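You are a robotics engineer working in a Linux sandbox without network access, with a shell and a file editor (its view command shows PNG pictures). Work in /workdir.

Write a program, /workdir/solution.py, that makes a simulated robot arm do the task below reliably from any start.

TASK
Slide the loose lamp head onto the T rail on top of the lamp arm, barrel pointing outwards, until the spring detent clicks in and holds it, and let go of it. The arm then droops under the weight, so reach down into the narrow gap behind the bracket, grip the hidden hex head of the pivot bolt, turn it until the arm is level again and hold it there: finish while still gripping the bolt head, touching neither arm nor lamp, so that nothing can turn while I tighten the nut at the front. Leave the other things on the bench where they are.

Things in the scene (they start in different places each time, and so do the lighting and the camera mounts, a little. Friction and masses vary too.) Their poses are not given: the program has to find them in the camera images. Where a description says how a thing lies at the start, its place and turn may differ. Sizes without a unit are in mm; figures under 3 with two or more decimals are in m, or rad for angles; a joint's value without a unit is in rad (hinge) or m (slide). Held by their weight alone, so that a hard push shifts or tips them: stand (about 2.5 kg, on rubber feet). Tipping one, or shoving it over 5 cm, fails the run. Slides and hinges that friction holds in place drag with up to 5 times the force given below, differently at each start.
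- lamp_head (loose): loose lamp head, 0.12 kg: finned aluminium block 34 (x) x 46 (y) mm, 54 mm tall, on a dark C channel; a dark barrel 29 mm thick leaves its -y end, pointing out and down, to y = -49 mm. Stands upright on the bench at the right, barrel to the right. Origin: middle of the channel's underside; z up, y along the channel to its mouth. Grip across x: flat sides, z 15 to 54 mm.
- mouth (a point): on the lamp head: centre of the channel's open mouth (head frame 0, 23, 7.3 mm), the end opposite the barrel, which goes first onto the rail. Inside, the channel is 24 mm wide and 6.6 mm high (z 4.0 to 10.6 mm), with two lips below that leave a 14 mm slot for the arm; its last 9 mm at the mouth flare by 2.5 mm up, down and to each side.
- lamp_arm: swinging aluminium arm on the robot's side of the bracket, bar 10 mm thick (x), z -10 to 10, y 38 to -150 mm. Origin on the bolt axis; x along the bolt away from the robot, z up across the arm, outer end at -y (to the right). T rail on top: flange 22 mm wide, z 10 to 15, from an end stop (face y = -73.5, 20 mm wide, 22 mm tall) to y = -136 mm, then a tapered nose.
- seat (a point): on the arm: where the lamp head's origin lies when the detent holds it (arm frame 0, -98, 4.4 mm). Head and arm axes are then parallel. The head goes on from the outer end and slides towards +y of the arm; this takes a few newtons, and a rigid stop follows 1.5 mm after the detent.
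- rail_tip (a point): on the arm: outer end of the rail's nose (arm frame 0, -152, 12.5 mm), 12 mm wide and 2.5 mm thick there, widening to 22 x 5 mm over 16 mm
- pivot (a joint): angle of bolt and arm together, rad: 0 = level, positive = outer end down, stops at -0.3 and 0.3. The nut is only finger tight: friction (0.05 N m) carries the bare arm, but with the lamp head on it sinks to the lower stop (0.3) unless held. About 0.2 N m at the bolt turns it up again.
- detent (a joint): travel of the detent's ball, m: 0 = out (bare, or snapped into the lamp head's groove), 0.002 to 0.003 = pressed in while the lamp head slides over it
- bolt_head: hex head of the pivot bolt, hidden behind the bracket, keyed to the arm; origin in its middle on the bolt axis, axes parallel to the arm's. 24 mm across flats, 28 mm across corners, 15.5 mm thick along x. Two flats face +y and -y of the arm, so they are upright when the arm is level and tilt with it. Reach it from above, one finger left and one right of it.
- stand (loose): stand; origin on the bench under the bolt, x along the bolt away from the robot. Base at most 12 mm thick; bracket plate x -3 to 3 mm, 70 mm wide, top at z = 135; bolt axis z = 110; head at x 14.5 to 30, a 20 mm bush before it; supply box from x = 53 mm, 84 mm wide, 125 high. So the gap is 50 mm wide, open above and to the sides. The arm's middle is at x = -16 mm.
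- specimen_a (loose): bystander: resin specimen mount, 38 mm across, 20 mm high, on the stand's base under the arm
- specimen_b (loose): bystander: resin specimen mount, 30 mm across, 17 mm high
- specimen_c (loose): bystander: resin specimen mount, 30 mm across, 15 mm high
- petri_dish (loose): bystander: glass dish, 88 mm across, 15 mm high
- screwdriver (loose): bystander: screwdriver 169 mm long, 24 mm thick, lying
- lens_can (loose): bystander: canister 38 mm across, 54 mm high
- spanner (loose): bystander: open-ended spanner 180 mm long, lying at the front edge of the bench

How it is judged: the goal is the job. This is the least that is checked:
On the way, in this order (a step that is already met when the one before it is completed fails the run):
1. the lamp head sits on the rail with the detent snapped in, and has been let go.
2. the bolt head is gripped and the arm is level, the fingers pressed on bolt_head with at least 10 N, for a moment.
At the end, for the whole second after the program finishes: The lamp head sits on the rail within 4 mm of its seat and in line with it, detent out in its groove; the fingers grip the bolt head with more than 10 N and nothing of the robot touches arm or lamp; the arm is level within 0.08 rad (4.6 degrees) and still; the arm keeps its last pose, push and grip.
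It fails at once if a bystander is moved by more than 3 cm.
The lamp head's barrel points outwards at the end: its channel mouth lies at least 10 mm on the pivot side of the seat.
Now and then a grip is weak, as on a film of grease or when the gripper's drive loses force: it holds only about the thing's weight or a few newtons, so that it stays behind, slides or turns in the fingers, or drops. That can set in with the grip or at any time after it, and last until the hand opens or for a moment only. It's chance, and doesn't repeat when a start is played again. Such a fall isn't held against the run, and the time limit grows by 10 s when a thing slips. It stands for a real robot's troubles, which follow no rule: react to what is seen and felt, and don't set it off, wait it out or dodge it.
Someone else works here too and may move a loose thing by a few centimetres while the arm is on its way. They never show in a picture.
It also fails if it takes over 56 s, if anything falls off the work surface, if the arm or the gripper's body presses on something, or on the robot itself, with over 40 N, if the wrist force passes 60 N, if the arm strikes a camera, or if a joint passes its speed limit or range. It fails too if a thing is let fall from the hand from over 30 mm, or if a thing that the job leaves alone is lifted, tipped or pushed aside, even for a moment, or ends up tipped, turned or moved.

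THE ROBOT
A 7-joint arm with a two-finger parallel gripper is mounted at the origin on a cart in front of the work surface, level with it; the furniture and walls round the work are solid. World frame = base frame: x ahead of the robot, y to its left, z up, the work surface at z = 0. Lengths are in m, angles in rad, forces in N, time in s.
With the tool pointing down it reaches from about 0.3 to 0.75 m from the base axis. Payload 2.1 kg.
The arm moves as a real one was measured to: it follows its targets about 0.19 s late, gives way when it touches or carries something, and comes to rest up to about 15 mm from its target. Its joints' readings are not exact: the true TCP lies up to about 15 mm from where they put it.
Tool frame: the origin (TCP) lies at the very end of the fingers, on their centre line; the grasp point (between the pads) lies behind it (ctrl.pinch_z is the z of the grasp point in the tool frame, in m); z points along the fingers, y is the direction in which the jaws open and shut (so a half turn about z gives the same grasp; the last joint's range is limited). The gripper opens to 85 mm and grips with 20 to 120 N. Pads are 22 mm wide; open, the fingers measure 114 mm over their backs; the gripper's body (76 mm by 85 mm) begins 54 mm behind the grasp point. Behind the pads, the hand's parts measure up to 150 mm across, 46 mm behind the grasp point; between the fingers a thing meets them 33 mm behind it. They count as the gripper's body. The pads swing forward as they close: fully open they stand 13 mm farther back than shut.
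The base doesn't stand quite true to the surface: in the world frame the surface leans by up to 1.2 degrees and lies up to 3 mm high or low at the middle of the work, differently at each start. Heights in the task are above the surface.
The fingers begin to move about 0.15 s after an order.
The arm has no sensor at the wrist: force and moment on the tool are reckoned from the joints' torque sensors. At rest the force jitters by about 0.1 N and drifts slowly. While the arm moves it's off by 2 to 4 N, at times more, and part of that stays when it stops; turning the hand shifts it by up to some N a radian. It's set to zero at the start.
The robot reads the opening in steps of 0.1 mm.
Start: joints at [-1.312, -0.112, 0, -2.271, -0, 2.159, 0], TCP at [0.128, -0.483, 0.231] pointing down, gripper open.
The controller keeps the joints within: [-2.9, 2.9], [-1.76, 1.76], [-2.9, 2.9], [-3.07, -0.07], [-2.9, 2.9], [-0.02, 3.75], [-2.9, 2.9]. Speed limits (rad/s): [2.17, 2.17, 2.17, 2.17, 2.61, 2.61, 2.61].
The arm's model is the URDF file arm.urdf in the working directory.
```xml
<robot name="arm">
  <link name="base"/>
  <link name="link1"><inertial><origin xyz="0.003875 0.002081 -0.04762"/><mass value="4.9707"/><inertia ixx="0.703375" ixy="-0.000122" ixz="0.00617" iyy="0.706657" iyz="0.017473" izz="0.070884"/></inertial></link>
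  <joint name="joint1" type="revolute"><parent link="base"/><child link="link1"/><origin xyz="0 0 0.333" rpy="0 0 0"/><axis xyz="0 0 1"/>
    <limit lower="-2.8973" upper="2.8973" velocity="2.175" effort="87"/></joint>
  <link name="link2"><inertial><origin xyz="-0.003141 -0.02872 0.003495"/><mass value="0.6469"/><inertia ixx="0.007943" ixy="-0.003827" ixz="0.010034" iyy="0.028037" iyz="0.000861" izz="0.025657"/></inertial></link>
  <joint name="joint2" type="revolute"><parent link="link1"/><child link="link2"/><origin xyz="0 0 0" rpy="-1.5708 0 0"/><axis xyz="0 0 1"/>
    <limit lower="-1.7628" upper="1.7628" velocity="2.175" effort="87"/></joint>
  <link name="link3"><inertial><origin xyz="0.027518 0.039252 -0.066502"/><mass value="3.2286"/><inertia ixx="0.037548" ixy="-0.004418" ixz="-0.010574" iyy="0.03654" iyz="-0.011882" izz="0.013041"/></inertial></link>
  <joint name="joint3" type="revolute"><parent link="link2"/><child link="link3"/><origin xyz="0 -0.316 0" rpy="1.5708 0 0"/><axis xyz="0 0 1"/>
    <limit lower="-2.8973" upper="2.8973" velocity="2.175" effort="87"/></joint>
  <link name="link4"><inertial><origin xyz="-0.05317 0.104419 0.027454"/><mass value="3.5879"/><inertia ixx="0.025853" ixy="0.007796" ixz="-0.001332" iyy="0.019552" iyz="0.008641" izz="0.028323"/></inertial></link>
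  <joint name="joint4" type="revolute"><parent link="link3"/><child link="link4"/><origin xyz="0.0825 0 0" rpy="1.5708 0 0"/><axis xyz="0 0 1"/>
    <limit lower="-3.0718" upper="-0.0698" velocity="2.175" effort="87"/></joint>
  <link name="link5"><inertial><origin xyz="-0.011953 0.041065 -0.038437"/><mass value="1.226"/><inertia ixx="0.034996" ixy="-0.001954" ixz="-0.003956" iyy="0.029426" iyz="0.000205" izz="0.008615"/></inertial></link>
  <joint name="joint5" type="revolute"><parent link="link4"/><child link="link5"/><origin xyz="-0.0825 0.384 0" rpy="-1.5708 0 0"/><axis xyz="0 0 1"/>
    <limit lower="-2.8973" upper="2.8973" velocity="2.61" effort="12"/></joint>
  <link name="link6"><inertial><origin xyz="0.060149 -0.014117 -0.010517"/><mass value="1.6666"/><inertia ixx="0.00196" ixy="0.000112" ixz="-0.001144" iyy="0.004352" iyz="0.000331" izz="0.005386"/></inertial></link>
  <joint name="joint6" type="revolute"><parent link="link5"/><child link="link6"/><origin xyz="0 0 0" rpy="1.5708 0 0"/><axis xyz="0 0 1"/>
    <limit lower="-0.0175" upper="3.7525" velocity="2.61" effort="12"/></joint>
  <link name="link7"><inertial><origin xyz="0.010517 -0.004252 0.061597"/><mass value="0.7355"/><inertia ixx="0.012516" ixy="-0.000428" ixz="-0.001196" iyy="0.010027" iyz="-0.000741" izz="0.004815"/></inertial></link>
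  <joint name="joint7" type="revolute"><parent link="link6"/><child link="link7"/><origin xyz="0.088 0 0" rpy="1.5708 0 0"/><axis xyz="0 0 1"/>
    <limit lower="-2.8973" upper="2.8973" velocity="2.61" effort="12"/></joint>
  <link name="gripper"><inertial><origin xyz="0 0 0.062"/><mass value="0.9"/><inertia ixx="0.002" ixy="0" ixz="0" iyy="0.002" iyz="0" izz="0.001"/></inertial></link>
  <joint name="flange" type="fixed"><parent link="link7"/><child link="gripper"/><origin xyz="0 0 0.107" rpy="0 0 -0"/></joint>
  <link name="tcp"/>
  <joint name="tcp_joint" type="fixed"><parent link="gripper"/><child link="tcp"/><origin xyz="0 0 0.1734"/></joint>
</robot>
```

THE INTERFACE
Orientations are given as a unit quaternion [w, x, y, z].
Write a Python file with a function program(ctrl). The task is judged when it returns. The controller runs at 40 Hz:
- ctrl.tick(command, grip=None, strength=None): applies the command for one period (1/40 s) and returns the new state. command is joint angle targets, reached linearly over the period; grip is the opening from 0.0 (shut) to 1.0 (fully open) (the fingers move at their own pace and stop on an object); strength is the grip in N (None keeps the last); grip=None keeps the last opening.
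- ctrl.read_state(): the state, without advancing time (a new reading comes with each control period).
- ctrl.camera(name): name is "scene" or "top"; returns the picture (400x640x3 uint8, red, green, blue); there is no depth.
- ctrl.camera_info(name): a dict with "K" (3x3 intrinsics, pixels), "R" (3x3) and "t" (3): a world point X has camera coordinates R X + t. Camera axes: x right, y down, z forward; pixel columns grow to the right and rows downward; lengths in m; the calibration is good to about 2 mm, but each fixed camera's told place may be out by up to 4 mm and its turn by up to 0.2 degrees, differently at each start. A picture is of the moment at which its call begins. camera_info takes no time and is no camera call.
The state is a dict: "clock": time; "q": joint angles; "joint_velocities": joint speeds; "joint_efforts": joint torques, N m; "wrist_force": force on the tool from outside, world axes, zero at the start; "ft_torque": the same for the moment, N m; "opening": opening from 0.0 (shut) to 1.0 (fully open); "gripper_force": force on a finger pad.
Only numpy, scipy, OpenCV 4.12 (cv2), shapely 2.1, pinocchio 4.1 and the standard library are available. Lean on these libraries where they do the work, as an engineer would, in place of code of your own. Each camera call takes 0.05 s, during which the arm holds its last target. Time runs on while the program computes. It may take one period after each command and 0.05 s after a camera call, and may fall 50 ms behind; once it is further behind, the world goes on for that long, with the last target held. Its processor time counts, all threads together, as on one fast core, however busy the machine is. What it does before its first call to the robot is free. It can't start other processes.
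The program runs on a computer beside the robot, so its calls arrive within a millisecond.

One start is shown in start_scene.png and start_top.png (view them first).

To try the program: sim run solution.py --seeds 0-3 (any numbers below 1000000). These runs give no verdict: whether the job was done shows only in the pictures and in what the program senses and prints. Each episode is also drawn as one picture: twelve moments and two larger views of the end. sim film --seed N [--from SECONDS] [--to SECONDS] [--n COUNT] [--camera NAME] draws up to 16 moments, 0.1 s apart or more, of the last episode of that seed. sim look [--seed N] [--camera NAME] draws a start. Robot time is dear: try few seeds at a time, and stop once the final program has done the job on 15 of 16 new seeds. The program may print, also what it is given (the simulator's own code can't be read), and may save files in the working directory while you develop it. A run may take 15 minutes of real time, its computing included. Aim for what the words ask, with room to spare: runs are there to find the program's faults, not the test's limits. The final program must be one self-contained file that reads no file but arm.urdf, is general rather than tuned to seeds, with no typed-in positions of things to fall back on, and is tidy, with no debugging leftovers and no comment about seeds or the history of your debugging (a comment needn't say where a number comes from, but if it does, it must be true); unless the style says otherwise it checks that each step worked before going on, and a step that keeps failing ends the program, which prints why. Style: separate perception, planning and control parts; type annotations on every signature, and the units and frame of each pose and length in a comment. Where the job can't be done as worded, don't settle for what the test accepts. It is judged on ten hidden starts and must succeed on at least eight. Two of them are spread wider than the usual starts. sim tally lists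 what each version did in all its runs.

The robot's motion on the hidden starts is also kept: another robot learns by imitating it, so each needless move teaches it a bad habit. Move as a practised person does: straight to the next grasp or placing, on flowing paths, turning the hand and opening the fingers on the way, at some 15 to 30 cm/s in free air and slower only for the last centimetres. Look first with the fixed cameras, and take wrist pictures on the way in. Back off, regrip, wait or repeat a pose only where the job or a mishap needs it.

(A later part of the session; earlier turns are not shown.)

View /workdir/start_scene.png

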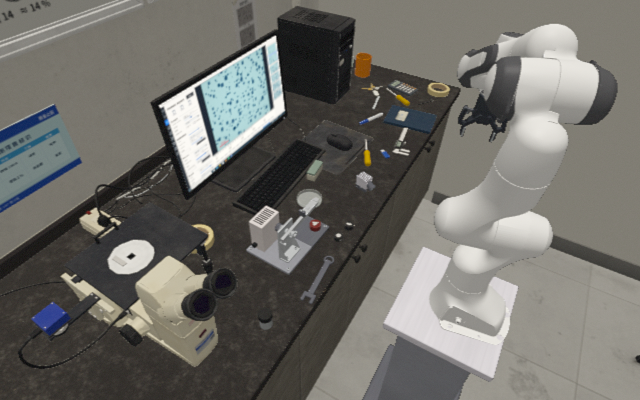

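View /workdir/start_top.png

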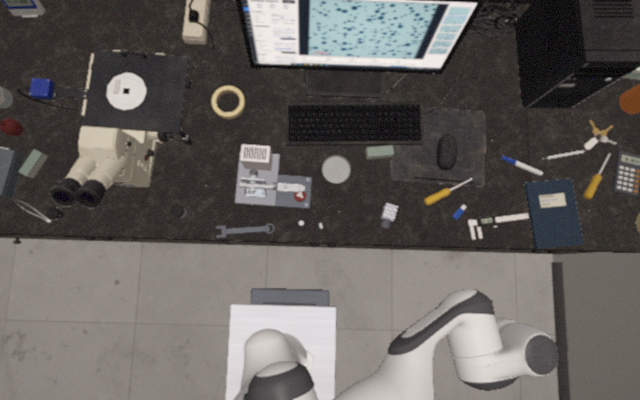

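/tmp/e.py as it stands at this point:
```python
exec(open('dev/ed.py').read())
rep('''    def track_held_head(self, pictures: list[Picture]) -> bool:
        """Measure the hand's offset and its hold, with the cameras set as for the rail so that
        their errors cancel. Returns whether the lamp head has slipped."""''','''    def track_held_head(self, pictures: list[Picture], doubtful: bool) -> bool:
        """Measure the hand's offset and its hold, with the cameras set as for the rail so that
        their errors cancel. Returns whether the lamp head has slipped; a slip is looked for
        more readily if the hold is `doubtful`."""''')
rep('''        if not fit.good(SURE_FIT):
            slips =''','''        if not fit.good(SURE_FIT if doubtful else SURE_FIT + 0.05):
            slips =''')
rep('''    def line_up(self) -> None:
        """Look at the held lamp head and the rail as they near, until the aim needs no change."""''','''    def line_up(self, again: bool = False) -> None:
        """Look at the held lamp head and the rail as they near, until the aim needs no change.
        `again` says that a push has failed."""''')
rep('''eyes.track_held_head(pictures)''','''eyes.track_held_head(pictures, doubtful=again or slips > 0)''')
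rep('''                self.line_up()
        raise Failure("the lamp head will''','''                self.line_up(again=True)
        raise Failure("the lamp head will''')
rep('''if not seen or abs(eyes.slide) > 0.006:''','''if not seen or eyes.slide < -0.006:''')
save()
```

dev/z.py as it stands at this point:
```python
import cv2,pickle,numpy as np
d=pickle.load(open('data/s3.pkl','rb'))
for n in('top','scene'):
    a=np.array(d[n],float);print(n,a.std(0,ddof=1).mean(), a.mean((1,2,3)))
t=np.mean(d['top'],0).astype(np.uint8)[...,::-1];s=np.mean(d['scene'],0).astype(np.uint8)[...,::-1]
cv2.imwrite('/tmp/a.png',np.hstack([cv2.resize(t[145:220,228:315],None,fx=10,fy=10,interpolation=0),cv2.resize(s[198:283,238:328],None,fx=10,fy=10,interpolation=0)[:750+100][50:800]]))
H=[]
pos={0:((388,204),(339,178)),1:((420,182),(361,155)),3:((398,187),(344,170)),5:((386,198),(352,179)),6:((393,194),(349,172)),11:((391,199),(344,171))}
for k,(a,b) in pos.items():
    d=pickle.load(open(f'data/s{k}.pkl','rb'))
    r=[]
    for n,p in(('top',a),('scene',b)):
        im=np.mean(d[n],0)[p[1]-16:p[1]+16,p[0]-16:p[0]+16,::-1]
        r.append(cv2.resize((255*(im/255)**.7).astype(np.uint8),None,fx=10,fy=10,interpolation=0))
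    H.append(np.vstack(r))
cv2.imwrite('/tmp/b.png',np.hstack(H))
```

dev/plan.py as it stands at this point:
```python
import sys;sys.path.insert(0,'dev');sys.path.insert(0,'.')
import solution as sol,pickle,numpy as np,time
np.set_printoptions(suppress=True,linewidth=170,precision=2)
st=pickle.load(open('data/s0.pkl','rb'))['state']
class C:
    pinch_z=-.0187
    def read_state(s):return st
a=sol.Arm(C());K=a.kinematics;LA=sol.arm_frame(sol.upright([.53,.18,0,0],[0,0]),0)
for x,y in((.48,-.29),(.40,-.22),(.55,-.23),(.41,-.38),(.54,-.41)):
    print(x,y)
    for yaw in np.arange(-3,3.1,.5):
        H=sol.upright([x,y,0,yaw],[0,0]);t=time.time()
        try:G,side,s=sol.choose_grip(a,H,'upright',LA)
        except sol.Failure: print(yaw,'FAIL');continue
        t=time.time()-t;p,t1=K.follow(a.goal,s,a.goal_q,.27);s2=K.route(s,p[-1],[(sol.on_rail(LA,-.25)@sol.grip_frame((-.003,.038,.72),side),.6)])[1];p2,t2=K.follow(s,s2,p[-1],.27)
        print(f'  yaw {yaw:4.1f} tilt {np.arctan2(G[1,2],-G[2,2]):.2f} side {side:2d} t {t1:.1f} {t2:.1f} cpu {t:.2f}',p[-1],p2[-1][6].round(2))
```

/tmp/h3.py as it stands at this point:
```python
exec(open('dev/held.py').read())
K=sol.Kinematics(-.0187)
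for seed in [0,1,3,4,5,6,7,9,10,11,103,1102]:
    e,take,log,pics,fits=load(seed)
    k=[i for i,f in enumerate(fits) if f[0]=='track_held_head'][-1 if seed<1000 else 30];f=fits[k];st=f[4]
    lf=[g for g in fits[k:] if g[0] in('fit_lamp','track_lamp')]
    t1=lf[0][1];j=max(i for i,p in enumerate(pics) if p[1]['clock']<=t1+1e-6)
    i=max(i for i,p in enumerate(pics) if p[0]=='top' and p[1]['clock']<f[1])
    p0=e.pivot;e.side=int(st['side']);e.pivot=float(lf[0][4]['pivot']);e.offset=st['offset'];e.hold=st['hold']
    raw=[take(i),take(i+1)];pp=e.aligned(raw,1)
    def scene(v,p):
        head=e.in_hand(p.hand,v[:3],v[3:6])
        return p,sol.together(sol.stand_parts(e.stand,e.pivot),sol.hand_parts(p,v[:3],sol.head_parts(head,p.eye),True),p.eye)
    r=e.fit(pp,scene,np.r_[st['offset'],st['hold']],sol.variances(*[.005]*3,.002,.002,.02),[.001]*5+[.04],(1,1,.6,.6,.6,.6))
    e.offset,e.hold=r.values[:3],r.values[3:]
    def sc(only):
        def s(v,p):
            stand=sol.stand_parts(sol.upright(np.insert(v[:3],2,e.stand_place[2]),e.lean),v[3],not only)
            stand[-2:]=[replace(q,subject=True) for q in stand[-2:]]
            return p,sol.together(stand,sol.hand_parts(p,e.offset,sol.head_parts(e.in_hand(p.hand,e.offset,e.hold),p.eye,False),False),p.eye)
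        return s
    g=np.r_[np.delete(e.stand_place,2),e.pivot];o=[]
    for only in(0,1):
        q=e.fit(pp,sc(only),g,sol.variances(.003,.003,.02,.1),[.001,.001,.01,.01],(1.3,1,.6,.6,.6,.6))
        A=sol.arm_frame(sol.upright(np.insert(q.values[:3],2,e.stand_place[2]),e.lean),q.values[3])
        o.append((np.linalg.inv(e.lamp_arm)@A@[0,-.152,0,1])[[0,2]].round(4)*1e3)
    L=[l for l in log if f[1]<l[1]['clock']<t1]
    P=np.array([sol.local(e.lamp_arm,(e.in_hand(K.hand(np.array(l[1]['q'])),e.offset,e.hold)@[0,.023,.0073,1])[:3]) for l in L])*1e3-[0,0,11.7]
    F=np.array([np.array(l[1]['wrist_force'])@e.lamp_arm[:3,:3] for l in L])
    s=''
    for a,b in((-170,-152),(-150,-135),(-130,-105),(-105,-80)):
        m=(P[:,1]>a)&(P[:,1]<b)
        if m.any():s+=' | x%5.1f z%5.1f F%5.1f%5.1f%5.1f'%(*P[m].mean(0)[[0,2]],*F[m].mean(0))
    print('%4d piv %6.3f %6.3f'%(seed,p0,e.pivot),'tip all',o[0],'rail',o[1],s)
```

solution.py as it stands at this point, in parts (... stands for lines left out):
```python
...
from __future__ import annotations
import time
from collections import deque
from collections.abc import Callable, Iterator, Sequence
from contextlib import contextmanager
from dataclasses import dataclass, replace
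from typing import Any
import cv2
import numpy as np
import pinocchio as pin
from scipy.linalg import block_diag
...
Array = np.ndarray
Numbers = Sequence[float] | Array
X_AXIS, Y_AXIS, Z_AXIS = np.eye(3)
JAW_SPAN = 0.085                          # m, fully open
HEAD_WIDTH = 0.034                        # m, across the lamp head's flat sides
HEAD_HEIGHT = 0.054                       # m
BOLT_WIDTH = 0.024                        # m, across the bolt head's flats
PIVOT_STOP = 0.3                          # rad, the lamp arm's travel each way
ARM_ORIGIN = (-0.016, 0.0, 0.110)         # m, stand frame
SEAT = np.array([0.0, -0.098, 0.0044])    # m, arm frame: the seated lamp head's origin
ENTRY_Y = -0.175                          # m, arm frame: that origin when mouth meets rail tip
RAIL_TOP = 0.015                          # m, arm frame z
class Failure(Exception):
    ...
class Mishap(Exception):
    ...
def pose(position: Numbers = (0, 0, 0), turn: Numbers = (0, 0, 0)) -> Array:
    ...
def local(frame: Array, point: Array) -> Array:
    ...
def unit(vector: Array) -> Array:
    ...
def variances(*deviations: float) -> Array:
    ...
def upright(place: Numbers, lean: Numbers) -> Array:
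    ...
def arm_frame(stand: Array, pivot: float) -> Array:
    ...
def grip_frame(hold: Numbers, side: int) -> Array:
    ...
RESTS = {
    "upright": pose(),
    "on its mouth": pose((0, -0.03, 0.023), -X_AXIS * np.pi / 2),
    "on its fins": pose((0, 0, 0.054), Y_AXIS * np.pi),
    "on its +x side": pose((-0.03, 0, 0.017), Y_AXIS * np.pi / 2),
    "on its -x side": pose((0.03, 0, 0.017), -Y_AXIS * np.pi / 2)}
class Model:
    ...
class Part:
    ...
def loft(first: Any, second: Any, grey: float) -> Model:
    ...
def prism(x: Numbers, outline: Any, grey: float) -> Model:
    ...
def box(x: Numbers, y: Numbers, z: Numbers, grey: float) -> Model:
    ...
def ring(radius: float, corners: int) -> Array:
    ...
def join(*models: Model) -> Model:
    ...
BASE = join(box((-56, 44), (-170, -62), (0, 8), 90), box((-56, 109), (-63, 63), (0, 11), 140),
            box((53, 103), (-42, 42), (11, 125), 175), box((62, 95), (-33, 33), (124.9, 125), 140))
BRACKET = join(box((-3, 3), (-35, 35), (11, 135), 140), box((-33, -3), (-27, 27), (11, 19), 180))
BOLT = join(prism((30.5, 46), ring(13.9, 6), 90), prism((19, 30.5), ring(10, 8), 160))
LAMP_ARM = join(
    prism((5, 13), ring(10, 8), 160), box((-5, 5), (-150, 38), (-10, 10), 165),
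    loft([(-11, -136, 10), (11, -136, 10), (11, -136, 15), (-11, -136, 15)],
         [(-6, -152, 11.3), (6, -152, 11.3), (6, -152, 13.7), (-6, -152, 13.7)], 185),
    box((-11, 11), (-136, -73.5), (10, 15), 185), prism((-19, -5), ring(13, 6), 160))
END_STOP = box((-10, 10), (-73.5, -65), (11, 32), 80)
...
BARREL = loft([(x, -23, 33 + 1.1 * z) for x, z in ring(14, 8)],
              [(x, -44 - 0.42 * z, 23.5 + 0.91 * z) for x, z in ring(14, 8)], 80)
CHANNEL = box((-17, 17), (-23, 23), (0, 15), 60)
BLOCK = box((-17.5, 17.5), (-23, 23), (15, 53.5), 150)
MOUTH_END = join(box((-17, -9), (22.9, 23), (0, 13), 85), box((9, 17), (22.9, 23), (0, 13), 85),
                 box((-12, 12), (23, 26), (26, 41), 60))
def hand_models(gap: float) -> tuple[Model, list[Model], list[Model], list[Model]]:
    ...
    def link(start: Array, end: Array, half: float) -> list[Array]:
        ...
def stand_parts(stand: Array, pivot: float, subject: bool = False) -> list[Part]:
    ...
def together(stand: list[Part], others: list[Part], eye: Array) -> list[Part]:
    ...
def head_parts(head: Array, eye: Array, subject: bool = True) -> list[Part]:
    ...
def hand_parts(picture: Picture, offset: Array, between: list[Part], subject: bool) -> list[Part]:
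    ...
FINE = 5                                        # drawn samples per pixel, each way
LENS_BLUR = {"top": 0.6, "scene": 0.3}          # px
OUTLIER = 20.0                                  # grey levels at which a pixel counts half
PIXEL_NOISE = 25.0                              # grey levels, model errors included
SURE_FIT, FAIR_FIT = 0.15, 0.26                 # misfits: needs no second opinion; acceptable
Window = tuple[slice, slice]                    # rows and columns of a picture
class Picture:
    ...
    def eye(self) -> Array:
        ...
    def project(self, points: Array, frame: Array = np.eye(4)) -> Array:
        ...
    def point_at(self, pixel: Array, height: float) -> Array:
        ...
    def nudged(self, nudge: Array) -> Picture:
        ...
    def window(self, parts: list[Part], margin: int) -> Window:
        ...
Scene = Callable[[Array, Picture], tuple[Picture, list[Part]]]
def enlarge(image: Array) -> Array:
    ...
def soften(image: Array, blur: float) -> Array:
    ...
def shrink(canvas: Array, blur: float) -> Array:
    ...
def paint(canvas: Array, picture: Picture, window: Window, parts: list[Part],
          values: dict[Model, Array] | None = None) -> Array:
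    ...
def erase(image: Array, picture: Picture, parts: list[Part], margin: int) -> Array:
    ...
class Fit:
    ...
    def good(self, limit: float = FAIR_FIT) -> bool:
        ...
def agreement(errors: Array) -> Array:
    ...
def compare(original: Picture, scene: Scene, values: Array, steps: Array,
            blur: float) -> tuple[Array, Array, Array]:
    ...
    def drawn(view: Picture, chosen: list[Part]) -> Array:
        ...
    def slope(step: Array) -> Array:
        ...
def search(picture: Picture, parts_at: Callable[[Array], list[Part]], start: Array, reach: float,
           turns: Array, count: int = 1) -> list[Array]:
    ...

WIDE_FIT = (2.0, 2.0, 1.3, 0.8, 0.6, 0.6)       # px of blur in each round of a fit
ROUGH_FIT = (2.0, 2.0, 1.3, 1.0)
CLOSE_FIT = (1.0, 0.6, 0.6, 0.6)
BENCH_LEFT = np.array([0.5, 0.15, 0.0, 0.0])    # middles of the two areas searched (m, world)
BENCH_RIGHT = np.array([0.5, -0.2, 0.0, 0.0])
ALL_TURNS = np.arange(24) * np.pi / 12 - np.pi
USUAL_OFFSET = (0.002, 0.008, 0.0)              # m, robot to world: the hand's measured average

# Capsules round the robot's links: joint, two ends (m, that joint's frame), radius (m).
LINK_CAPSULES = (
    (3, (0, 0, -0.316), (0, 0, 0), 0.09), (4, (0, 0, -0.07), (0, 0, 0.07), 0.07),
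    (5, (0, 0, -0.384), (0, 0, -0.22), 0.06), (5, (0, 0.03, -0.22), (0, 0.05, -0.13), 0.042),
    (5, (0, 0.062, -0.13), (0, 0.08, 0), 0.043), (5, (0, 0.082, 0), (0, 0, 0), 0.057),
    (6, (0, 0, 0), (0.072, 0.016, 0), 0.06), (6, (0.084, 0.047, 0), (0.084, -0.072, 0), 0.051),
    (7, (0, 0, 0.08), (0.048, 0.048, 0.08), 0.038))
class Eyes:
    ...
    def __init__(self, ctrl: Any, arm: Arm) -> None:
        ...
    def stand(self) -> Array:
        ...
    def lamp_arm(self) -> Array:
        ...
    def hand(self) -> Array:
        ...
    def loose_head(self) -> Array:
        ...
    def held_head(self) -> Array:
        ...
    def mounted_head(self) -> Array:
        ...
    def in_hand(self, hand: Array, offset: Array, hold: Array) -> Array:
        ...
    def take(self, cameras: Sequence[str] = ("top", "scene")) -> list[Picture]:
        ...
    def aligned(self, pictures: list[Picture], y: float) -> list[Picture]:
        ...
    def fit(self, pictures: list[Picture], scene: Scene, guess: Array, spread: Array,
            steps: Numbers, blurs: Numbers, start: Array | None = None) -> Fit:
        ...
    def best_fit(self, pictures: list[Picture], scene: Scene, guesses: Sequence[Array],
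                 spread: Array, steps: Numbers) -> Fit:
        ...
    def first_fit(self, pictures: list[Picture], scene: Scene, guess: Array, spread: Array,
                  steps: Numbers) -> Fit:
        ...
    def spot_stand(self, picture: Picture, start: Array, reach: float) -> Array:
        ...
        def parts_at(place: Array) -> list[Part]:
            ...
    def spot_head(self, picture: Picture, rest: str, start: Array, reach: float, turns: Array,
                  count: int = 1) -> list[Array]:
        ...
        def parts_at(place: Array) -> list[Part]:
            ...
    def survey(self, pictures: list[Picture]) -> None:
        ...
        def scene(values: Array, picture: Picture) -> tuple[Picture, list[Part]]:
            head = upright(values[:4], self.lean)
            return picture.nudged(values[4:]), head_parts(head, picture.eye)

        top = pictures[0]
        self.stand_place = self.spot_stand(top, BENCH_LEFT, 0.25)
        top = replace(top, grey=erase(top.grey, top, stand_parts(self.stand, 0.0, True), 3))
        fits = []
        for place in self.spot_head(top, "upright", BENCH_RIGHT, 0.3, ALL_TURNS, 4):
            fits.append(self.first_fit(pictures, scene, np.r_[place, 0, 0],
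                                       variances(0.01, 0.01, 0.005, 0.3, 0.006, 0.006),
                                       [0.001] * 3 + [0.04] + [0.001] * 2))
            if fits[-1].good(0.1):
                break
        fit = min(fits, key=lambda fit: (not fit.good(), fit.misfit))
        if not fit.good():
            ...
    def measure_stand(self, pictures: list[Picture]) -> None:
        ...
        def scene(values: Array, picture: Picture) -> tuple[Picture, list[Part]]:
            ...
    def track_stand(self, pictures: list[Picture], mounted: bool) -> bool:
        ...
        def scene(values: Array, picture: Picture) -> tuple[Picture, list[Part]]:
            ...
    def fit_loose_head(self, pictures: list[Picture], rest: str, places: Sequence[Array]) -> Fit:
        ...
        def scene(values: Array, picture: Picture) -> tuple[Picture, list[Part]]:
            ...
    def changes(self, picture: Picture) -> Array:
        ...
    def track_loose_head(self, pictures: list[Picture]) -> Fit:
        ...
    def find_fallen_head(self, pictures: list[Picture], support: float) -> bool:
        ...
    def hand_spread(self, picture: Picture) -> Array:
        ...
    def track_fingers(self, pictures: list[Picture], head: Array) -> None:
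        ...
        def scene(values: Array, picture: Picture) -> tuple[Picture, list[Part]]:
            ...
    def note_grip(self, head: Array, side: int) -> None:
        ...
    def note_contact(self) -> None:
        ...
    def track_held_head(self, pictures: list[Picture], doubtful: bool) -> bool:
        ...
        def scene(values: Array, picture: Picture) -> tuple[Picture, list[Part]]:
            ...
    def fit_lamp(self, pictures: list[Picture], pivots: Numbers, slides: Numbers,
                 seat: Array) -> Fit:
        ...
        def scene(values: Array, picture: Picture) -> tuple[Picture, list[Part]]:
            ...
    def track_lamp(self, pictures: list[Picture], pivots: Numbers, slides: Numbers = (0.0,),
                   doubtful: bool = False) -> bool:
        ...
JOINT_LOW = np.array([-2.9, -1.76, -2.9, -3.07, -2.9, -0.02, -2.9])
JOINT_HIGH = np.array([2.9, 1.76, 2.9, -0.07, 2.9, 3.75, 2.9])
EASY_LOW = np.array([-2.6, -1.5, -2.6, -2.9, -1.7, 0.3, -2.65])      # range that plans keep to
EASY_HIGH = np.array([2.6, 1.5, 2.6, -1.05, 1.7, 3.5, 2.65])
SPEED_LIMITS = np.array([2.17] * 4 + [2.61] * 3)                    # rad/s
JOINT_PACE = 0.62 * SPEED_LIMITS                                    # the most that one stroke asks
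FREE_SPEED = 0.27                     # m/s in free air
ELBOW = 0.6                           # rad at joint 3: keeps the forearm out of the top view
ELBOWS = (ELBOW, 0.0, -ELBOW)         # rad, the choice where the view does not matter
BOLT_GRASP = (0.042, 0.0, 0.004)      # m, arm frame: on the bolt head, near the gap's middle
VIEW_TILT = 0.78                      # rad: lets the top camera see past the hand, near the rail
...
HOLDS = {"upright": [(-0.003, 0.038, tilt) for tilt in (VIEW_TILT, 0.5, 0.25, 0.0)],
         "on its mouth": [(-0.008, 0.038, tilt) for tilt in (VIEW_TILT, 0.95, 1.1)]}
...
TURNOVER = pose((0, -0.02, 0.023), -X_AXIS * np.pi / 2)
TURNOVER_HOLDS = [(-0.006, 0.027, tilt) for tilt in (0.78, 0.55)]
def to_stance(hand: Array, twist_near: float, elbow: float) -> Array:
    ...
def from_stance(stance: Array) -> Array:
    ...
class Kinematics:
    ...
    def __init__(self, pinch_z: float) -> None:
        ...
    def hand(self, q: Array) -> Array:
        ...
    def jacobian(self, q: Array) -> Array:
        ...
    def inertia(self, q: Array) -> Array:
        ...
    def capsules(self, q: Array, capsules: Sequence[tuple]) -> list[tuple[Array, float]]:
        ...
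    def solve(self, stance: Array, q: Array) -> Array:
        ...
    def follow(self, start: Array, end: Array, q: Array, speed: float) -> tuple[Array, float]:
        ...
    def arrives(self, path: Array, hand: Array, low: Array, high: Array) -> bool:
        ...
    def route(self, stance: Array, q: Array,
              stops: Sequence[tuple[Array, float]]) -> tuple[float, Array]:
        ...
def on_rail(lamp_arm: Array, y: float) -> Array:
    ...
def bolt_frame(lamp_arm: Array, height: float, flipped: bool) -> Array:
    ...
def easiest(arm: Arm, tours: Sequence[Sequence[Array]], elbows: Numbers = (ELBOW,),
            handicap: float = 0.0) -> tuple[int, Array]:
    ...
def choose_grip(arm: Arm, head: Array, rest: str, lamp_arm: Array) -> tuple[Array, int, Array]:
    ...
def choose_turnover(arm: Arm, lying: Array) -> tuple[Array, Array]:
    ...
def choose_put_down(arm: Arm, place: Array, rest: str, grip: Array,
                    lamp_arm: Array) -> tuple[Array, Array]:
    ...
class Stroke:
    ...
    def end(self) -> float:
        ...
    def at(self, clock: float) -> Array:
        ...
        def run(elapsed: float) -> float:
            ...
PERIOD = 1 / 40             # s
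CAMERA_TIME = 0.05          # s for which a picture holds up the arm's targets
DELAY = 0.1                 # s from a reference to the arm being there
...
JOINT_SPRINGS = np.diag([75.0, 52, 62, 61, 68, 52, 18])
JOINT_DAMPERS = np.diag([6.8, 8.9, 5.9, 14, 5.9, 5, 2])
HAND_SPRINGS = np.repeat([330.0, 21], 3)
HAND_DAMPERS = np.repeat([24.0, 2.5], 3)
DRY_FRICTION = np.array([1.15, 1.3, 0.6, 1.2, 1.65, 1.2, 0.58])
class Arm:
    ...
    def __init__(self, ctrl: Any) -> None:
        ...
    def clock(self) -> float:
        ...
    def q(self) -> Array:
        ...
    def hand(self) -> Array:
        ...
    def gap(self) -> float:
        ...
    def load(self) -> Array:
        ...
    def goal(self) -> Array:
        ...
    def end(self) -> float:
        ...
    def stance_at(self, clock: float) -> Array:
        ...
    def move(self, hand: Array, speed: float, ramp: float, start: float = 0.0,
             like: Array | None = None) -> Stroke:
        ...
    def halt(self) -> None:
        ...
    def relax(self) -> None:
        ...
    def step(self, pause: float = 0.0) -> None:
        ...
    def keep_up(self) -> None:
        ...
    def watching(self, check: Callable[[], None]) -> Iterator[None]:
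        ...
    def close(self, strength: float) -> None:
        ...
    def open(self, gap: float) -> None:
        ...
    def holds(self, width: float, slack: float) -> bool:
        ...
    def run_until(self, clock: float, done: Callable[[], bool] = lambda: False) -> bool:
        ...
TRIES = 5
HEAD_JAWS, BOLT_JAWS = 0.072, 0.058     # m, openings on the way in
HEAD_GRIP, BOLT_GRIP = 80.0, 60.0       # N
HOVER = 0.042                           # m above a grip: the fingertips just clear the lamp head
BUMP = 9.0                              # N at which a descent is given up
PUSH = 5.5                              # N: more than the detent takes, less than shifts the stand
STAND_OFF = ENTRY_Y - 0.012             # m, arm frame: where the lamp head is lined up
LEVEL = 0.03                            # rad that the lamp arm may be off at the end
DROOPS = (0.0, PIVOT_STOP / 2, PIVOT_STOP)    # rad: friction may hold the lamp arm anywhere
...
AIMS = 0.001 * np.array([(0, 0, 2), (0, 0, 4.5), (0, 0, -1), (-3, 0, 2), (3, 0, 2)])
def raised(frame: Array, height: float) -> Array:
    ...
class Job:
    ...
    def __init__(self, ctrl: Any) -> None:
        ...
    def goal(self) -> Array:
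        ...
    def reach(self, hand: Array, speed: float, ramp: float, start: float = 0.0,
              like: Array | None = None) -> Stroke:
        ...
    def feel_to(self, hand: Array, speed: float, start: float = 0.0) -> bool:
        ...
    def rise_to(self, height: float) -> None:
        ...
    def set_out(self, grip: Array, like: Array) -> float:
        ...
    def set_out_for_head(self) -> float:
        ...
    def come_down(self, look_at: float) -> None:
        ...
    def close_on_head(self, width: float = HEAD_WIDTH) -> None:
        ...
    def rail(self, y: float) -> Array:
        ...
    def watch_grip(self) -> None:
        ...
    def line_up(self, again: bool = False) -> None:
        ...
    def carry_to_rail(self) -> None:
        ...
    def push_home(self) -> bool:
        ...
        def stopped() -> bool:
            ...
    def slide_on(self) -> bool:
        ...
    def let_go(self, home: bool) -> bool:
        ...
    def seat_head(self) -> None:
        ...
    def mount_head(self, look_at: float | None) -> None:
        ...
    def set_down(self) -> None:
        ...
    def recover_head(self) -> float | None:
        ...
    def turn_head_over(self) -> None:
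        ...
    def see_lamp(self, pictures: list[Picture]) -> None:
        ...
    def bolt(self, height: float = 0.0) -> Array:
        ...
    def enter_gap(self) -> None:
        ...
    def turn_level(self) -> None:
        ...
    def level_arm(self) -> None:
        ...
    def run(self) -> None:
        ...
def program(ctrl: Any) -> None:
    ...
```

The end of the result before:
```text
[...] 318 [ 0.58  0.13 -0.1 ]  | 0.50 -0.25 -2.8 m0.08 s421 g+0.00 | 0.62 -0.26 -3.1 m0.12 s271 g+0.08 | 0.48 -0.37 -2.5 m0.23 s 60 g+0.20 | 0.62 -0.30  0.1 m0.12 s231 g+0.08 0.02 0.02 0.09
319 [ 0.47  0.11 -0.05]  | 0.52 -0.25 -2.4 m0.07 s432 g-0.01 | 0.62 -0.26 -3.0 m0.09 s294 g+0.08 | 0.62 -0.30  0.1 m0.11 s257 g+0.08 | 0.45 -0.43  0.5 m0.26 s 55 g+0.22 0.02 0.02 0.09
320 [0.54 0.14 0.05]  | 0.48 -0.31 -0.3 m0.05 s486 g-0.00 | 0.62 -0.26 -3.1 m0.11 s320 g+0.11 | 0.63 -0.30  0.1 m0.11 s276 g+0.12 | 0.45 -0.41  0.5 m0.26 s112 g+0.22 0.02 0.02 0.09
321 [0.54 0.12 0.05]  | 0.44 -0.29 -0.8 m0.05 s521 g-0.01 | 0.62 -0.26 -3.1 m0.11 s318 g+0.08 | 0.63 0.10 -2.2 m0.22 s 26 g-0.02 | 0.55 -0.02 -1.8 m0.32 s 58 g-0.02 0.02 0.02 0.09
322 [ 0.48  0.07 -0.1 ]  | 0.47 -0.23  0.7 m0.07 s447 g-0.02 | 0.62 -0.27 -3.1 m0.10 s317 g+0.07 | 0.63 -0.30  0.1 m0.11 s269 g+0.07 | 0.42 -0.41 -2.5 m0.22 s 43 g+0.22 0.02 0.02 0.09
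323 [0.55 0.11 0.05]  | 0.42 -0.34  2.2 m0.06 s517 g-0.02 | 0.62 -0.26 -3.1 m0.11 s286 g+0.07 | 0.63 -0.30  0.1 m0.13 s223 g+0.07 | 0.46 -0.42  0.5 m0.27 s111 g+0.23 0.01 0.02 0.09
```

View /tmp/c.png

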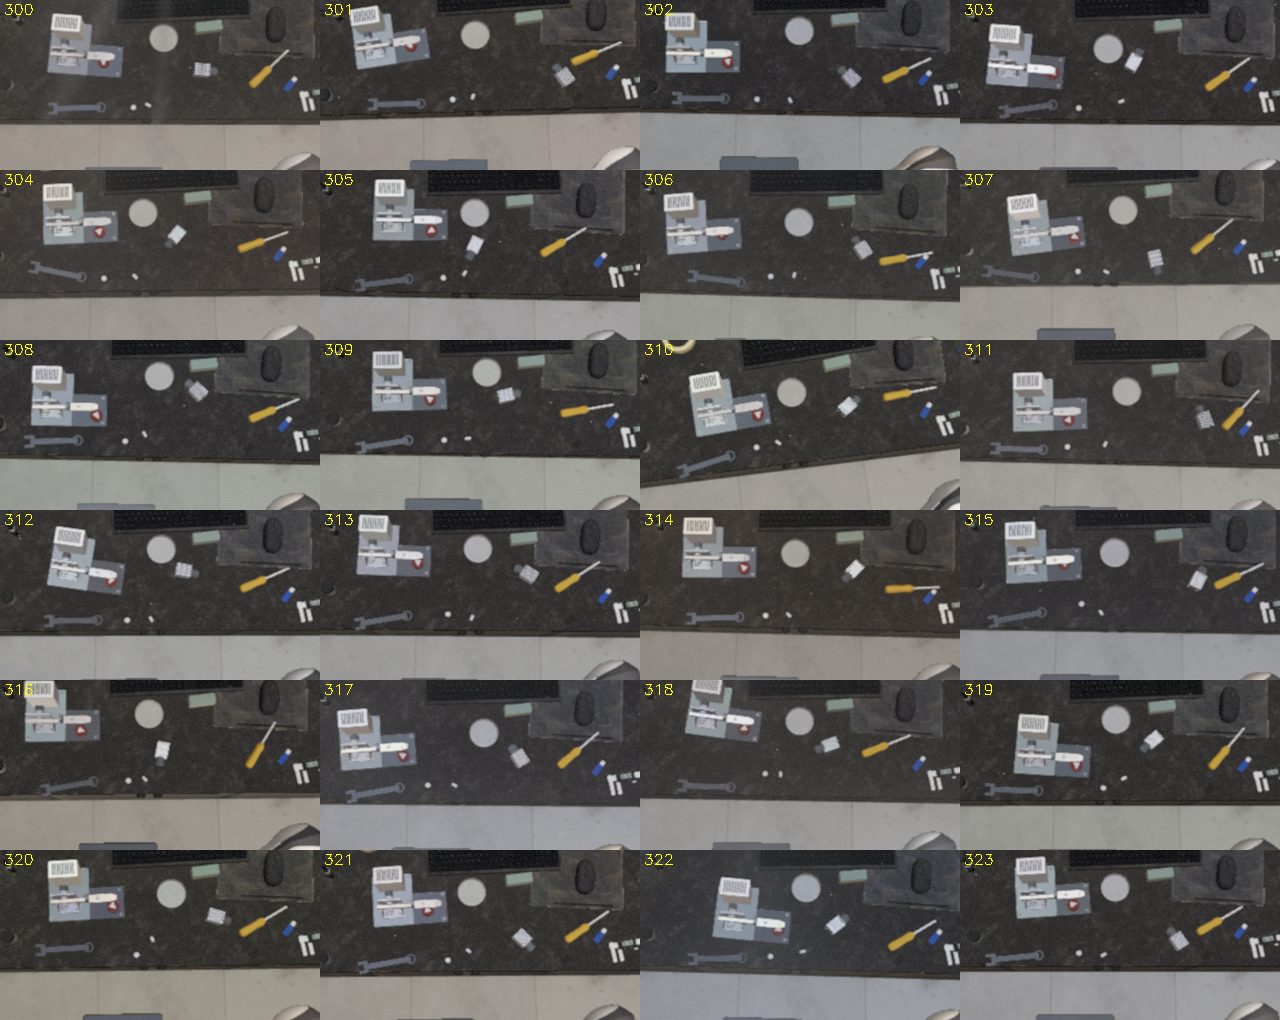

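```bash
cd /workdir && cat > /tmp/e.py <<'E'
exec(open('dev/ed.py').read())
rep('''            if fits[-1].good(0.1):
                break
        fit = min(fits, key=lambda fit: (not fit.good(), fit.misfit))
''','''            if fits[-1].good(SURE_FIT) and fits[-1].support > HEAD_SUPPORT:
                break
        fit = max(fits, key=lambda fit: (fit.good(), fit.support))
''')
rep('''USUAL_OFFSET =''','''HEAD_SUPPORT = 400                              # px: more than other small blocks on the bench give
USUAL_OFFSET =''')
save()
E
python /tmp/e.py; cat > /tmp/p5.py <<'E'
import sys,time;sys.path.insert(0,'.')
import solution as sol,pickle,numpy as np
np.set_printoptions(suppress=True,linewidth=190,precision=2)
st=pickle.load(open('data/s0.pkl','rb'))['state']
class C:
    pinch_z=-.0187
    def read_state(s):return st
a=sol.Arm(C());LA=sol.arm_frame(sol.upright([.53,.17,0,0],[0,0]),0)
for yaw in np.arange(-3.1,3.1,.3):
  x,y=(.48,-.22) if yaw<0 else (.47,-.33)
  H=sol.upright([x,y,0,yaw],[0,0]);s=''
  for hold in sol.HOLDS['upright']:
    o=[]
    for side in(-1,1):
      g=sol.grip_frame(hold,side)
      for el in sol.ELBOWS:
        c,stn=a.kinematics.route(a.goal,a.goal_q,[(H@g,el),(sol.on_rail(LA,sol.ENTRY_Y)@g,sol.ELBOW)])
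        q=a.kinematics.follow(a.goal,stn,a.goal_q,.27)[0][-1];o.append((c,side,el,q[4],q[5],q[3]))
    s+=' | %5.1f s%2d e%4.1f q5 %4.1f q6 %.1f q4 %.1f'%min(o)
  g=sol.choose_grip(a,H,'upright',LA)[0]
  print('%4.1f'%yaw,'%.2f'%np.arctan2(g[1,2],-g[2,2]),s)
E
python /tmp/p5.py; sed -i 's/^for seed in .*/for seed in [7,102,103,202]:/; s/\[-1 if seed<1000 else 30\]/[-1]/' /tmp/h3.py; python /tmp/h3.py;  python /tmp/z.py 202 6.3 6.62 6.92
```

View /tmp/c.png

```text
-3.1 0.78  |   5.1 s-1 e-0.6 q5 -1.2 q6 2.6 q4 -2.3 |   4.5 s-1 e 0.6 q5 -1.3 q6 2.4 q4 -2.3 |   4.6 s-1 e 0.6 q5 -1.0 q6 2.6 q4 -2.3 |   4.3 s 1 e 0.0 q5 -0.0 q6 2.7 q4 -2.3
-2.8 -0.00  |   inf s-1 e-0.6 q5 -1.7 q6 2.7 q4 -2.4 |   5.5 s-1 e 0.0 q5 -1.4 q6 2.8 q4 -2.4 |   4.9 s-1 e 0.6 q5 -1.0 q6 2.7 q4 -2.4 |   4.0 s 1 e 0.0 q5 -0.0 q6 2.7 q4 -2.3
-2.5 -0.00  |   inf s-1 e-0.6 q5 -2.3 q6 2.8 q4 -2.4 |  10.1 s-1 e-0.6 q5 -1.7 q6 3.1 q4 -2.4 |   5.9 s-1 e 0.6 q5 -1.1 q6 2.8 q4 -2.4 |   3.8 s 1 e 0.0 q5 -0.0 q6 2.7 q4 -2.3
-2.2 -0.00  |   inf s-1 e-0.6 q5  3.3 q6 2.8 q4 -2.4 |   inf s-1 e-0.6 q5  2.2 q6 3.1 q4 -2.3 |   6.1 s 1 e 0.0 q5 -0.4 q6 3.0 q4 -2.5 |   3.5 s 1 e 0.0 q5 -0.0 q6 2.7 q4 -2.3
-1.9 -0.00  |   inf s-1 e-0.6 q5  2.8 q6 2.7 q4 -2.4 |   inf s-1 e-0.6 q5  2.1 q6 3.0 q4 -2.4 |   5.0 s 1 e 0.0 q5  0.2 q6 3.1 q4 -2.5 |   3.3 s 1 e 0.0 q5 -0.0 q6 2.7 q4 -2.3
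-1.6 -0.00  |   inf s-1 e-0.6 q5  2.3 q6 2.5 q4 -2.5 |   inf s-1 e-0.6 q5  1.9 q6 2.8 q4 -2.4 |   4.7 s 1 e 0.0 q5  0.6 q6 3.0 q4 -2.5 |   3.2 s 1 e 0.0 q5 -0.0 q6 2.7 q4 -2.3
-1.3 0.50  |   inf s-1 e-0.6 q5  2.0 q6 2.4 q4 -2.4 |   4.1 s-1 e-0.6 q5  1.6 q6 2.6 q4 -2.4 |   4.1 s 1 e-0.6 q5  1.1 q6 2.7 q4 -2.4 |   3.2 s 1 e 0.0 q5 -0.0 q6 2.7 q4 -2.3
-1.0 0.78  |   3.3 s-1 e 0.6 q5  1.3 q6 2.6 q4 -2.4 |   3.4 s-1 e 0.0 q5  1.2 q6 2.7 q4 -2.4 |   3.7 s-1 e 0.0 q5  0.6 q6 2.8 q4 -2.4 |   3.2 s 1 e 0.0 q5 -0.0 q6 2.7 q4 -2.3
-0.7 0.78  |   3.2 s-1 e 0.6 q5  0.9 q6 2.5 q4 -2.3 |   3.2 s-1 e 0.6 q5  0.6 q6 2.7 q4 -2.3 |   3.3 s-1 e 0.0 q5  0.6 q6 2.7 q4 -2.3 |   3.2 s 1 e 0.0 q5 -0.0 q6 2.7 q4 -2.3
-0.4 0.78  |   3.1 s-1 e 0.6 q5  0.5 q6 2.3 q4 -2.1 |   3.2 s-1 e 0.6 q5  0.3 q6 2.5 q4 -2.2 |   3.2 s-1 e 0.0 q5  0.5 q6 2.6 q4 -2.3 |   3.3 s-1 e 0.0 q5 -0.0 q6 2.7 q4 -2.3
-0.1 0.78  |   3.2 s-1 e 0.6 q5  0.3 q6 2.1 q4 -1.9 |   3.2 s-1 e 0.6 q5  0.2 q6 2.3 q4 -2.1 |   3.2 s-1 e 0.0 q5  0.4 q6 2.5 q4 -2.2 |   3.3 s-1 e 0.0 q5 -0.0 q6 2.7 q4 -2.3
 0.2 0.78  |   3.6 s-1 e 0.0 q5  0.4 q6 1.6 q4 -1.3 |   3.5 s-1 e 0.0 q5  0.3 q6 1.9 q4 -1.7 |   3.4 s-1 e 0.0 q5  0.2 q6 2.3 q4 -1.9 |   3.4 s-1 e 0.0 q5 -0.0 q6 2.6 q4 -2.1
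 0.5 0.50  |   4.2 s-1 e 0.0 q5  0.2 q6 1.4 q4 -1.1 |   3.5 s-1 e 0.0 q5  0.2 q6 1.8 q4 -1.6 |   3.4 s-1 e 0.0 q5  0.1 q6 2.2 q4 -1.9 |   3.4 s-1 e 0.0 q5 -0.0 q6 2.6 q4 -2.1
 0.8 0.50  |   inf s-1 e-0.6 q5  0.5 q6 1.2 q4 -0.9 |   3.6 s-1 e 0.0 q5  0.1 q6 1.8 q4 -1.5 |   3.4 s-1 e 0.0 q5  0.0 q6 2.2 q4 -1.8 |   3.4 s-1 e 0.0 q5 -0.0 q6 2.6 q4 -2.1
 1.1 0.50  |   inf s-1 e-0.6 q5  0.4 q6 1.3 q4 -0.9 |   3.6 s-1 e 0.0 q5 -0.1 q6 1.8 q4 -1.5 |   3.5 s-1 e 0.0 q5 -0.0 q6 2.2 q4 -1.8 |   3.4 s-1 e 0.0 q5 -0.0 q6 2.6 q4 -2.1
 1.4 0.50  |   4.6 s-1 e 0.0 q5 -0.2 q6 1.4 q4 -1.1 |   3.7 s-1 e 0.0 q5 -0.2 q6 1.8 q4 -1.6 |   3.5 s-1 e 0.0 q5 -0.1 q6 2.2 q4 -1.9 |   3.5 s-1 e 0.6 q5 -0.5 q6 2.5 q4 -2.1
 1.7 0.78  |   4.1 s-1 e 0.0 q5 -0.4 q6 1.5 q4 -1.3 |   3.7 s-1 e 0.0 q5 -0.3 q6 1.9 q4 -1.7 |   3.6 s-1 e 0.0 q5 -0.2 q6 2.3 q4 -1.9 |   3.7 s-1 e 0.6 q5 -0.5 q6 2.5 q4 -2.1
 2.0 0.78  |   3.8 s-1 e 0.0 q5 -0.5 q6 1.7 q4 -1.5 |   3.7 s-1 e 0.0 q5 -0.4 q6 2.1 q4 -1.8 |   3.7 s-1 e 0.0 q5 -0.3 q6 2.3 q4 -2.0 |   3.9 s-1 e 0.6 q5 -0.5 q6 2.5 q4 -2.1
 2.3 0.78  |   3.8 s-1 e 0.0 q5 -0.7 q6 1.9 q4 -1.8 |   3.7 s-1 e 0.0 q5 -0.6 q6 2.2 q4 -1.9 |   3.8 s-1 e 0.6 q5 -0.8 q6 2.3 q4 -2.0 |   4.2 s-1 e 0.6 q5 -0.5 q6 2.5 q4 -2.1
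 2.6 0.78  |   3.8 s-1 e 0.0 q5 -0.9 q6 2.1 q4 -2.0 |   3.8 s-1 e 0.0 q5 -0.7 q6 2.4 q4 -2.1 |   4.0 s-1 e 0.6 q5 -0.9 q6 2.4 q4 -2.1 |   4.3 s 1 e 0.0 q5 -0.0 q6 2.6 q4 -2.1
 2.9 0.78  |   4.1 s-1 e 0.0 q5 -1.2 q6 2.3 q4 -2.1 |   4.0 s-1 e 0.6 q5 -1.2 q6 2.3 q4 -2.1 |   4.3 s-1 e 0.6 q5 -0.9 q6 2.5 q4 -2.1 |   4.1 s 1 e 0.0 q5 -0.0 q6 2.6 q4 -2.1
   7 piv -0.023 -0.023 tip all [-0.  -0.1] rail [ 0.1 -0. ]  | x -3.3 z  3.2 F -0.2 -1.0 -1.1 | x -0.5 z  4.4 F -0.0 -2.9 -0.6 | x -1.1 z  4.0 F -0.5 -2.4 -1.0 | x -0.8 z  4.3 F  0.1 -2.8 -0.6
 102 piv  0.045  0.046 tip all [-0. -0.] rail [-0.3  0.8]  | x  0.3 z  1.2 F  0.3 -0.2 -1.1 | x  0.4 z  1.3 F -0.1 -0.5 -1.5 | x  0.4 z  1.3 F  0.1 -1.0 -1.0 | x  0.7 z  2.0 F  0.4 -1.3  0.1
 103 piv -0.064 -0.064 tip all [-0. -0.] rail [-0.1  0. ]  | x -0.2 z  2.0 F -0.4 -1.2 -1.9 | x -0.3 z  1.4 F -0.5 -0.9 -2.5 | x  0.8 z  1.9 F -0.0 -2.0 -1.9 | x  1.5 z  2.1 F  1.6 -2.3 -2.8
 202 piv  0.023  0.023 tip all [-0.  0.] rail [ 0.9 -1.1]  | x -1.3 z  0.0 F -0.7 -2.1 -2.0 | x  1.2 z  1.8 F -0.7 -4.6 -2.3 | x  1.0 z  1.2 F  0.8 -3.5 -3.1 | x  1.4 z  1.8 F  3.3 -4.1 -3.4
```

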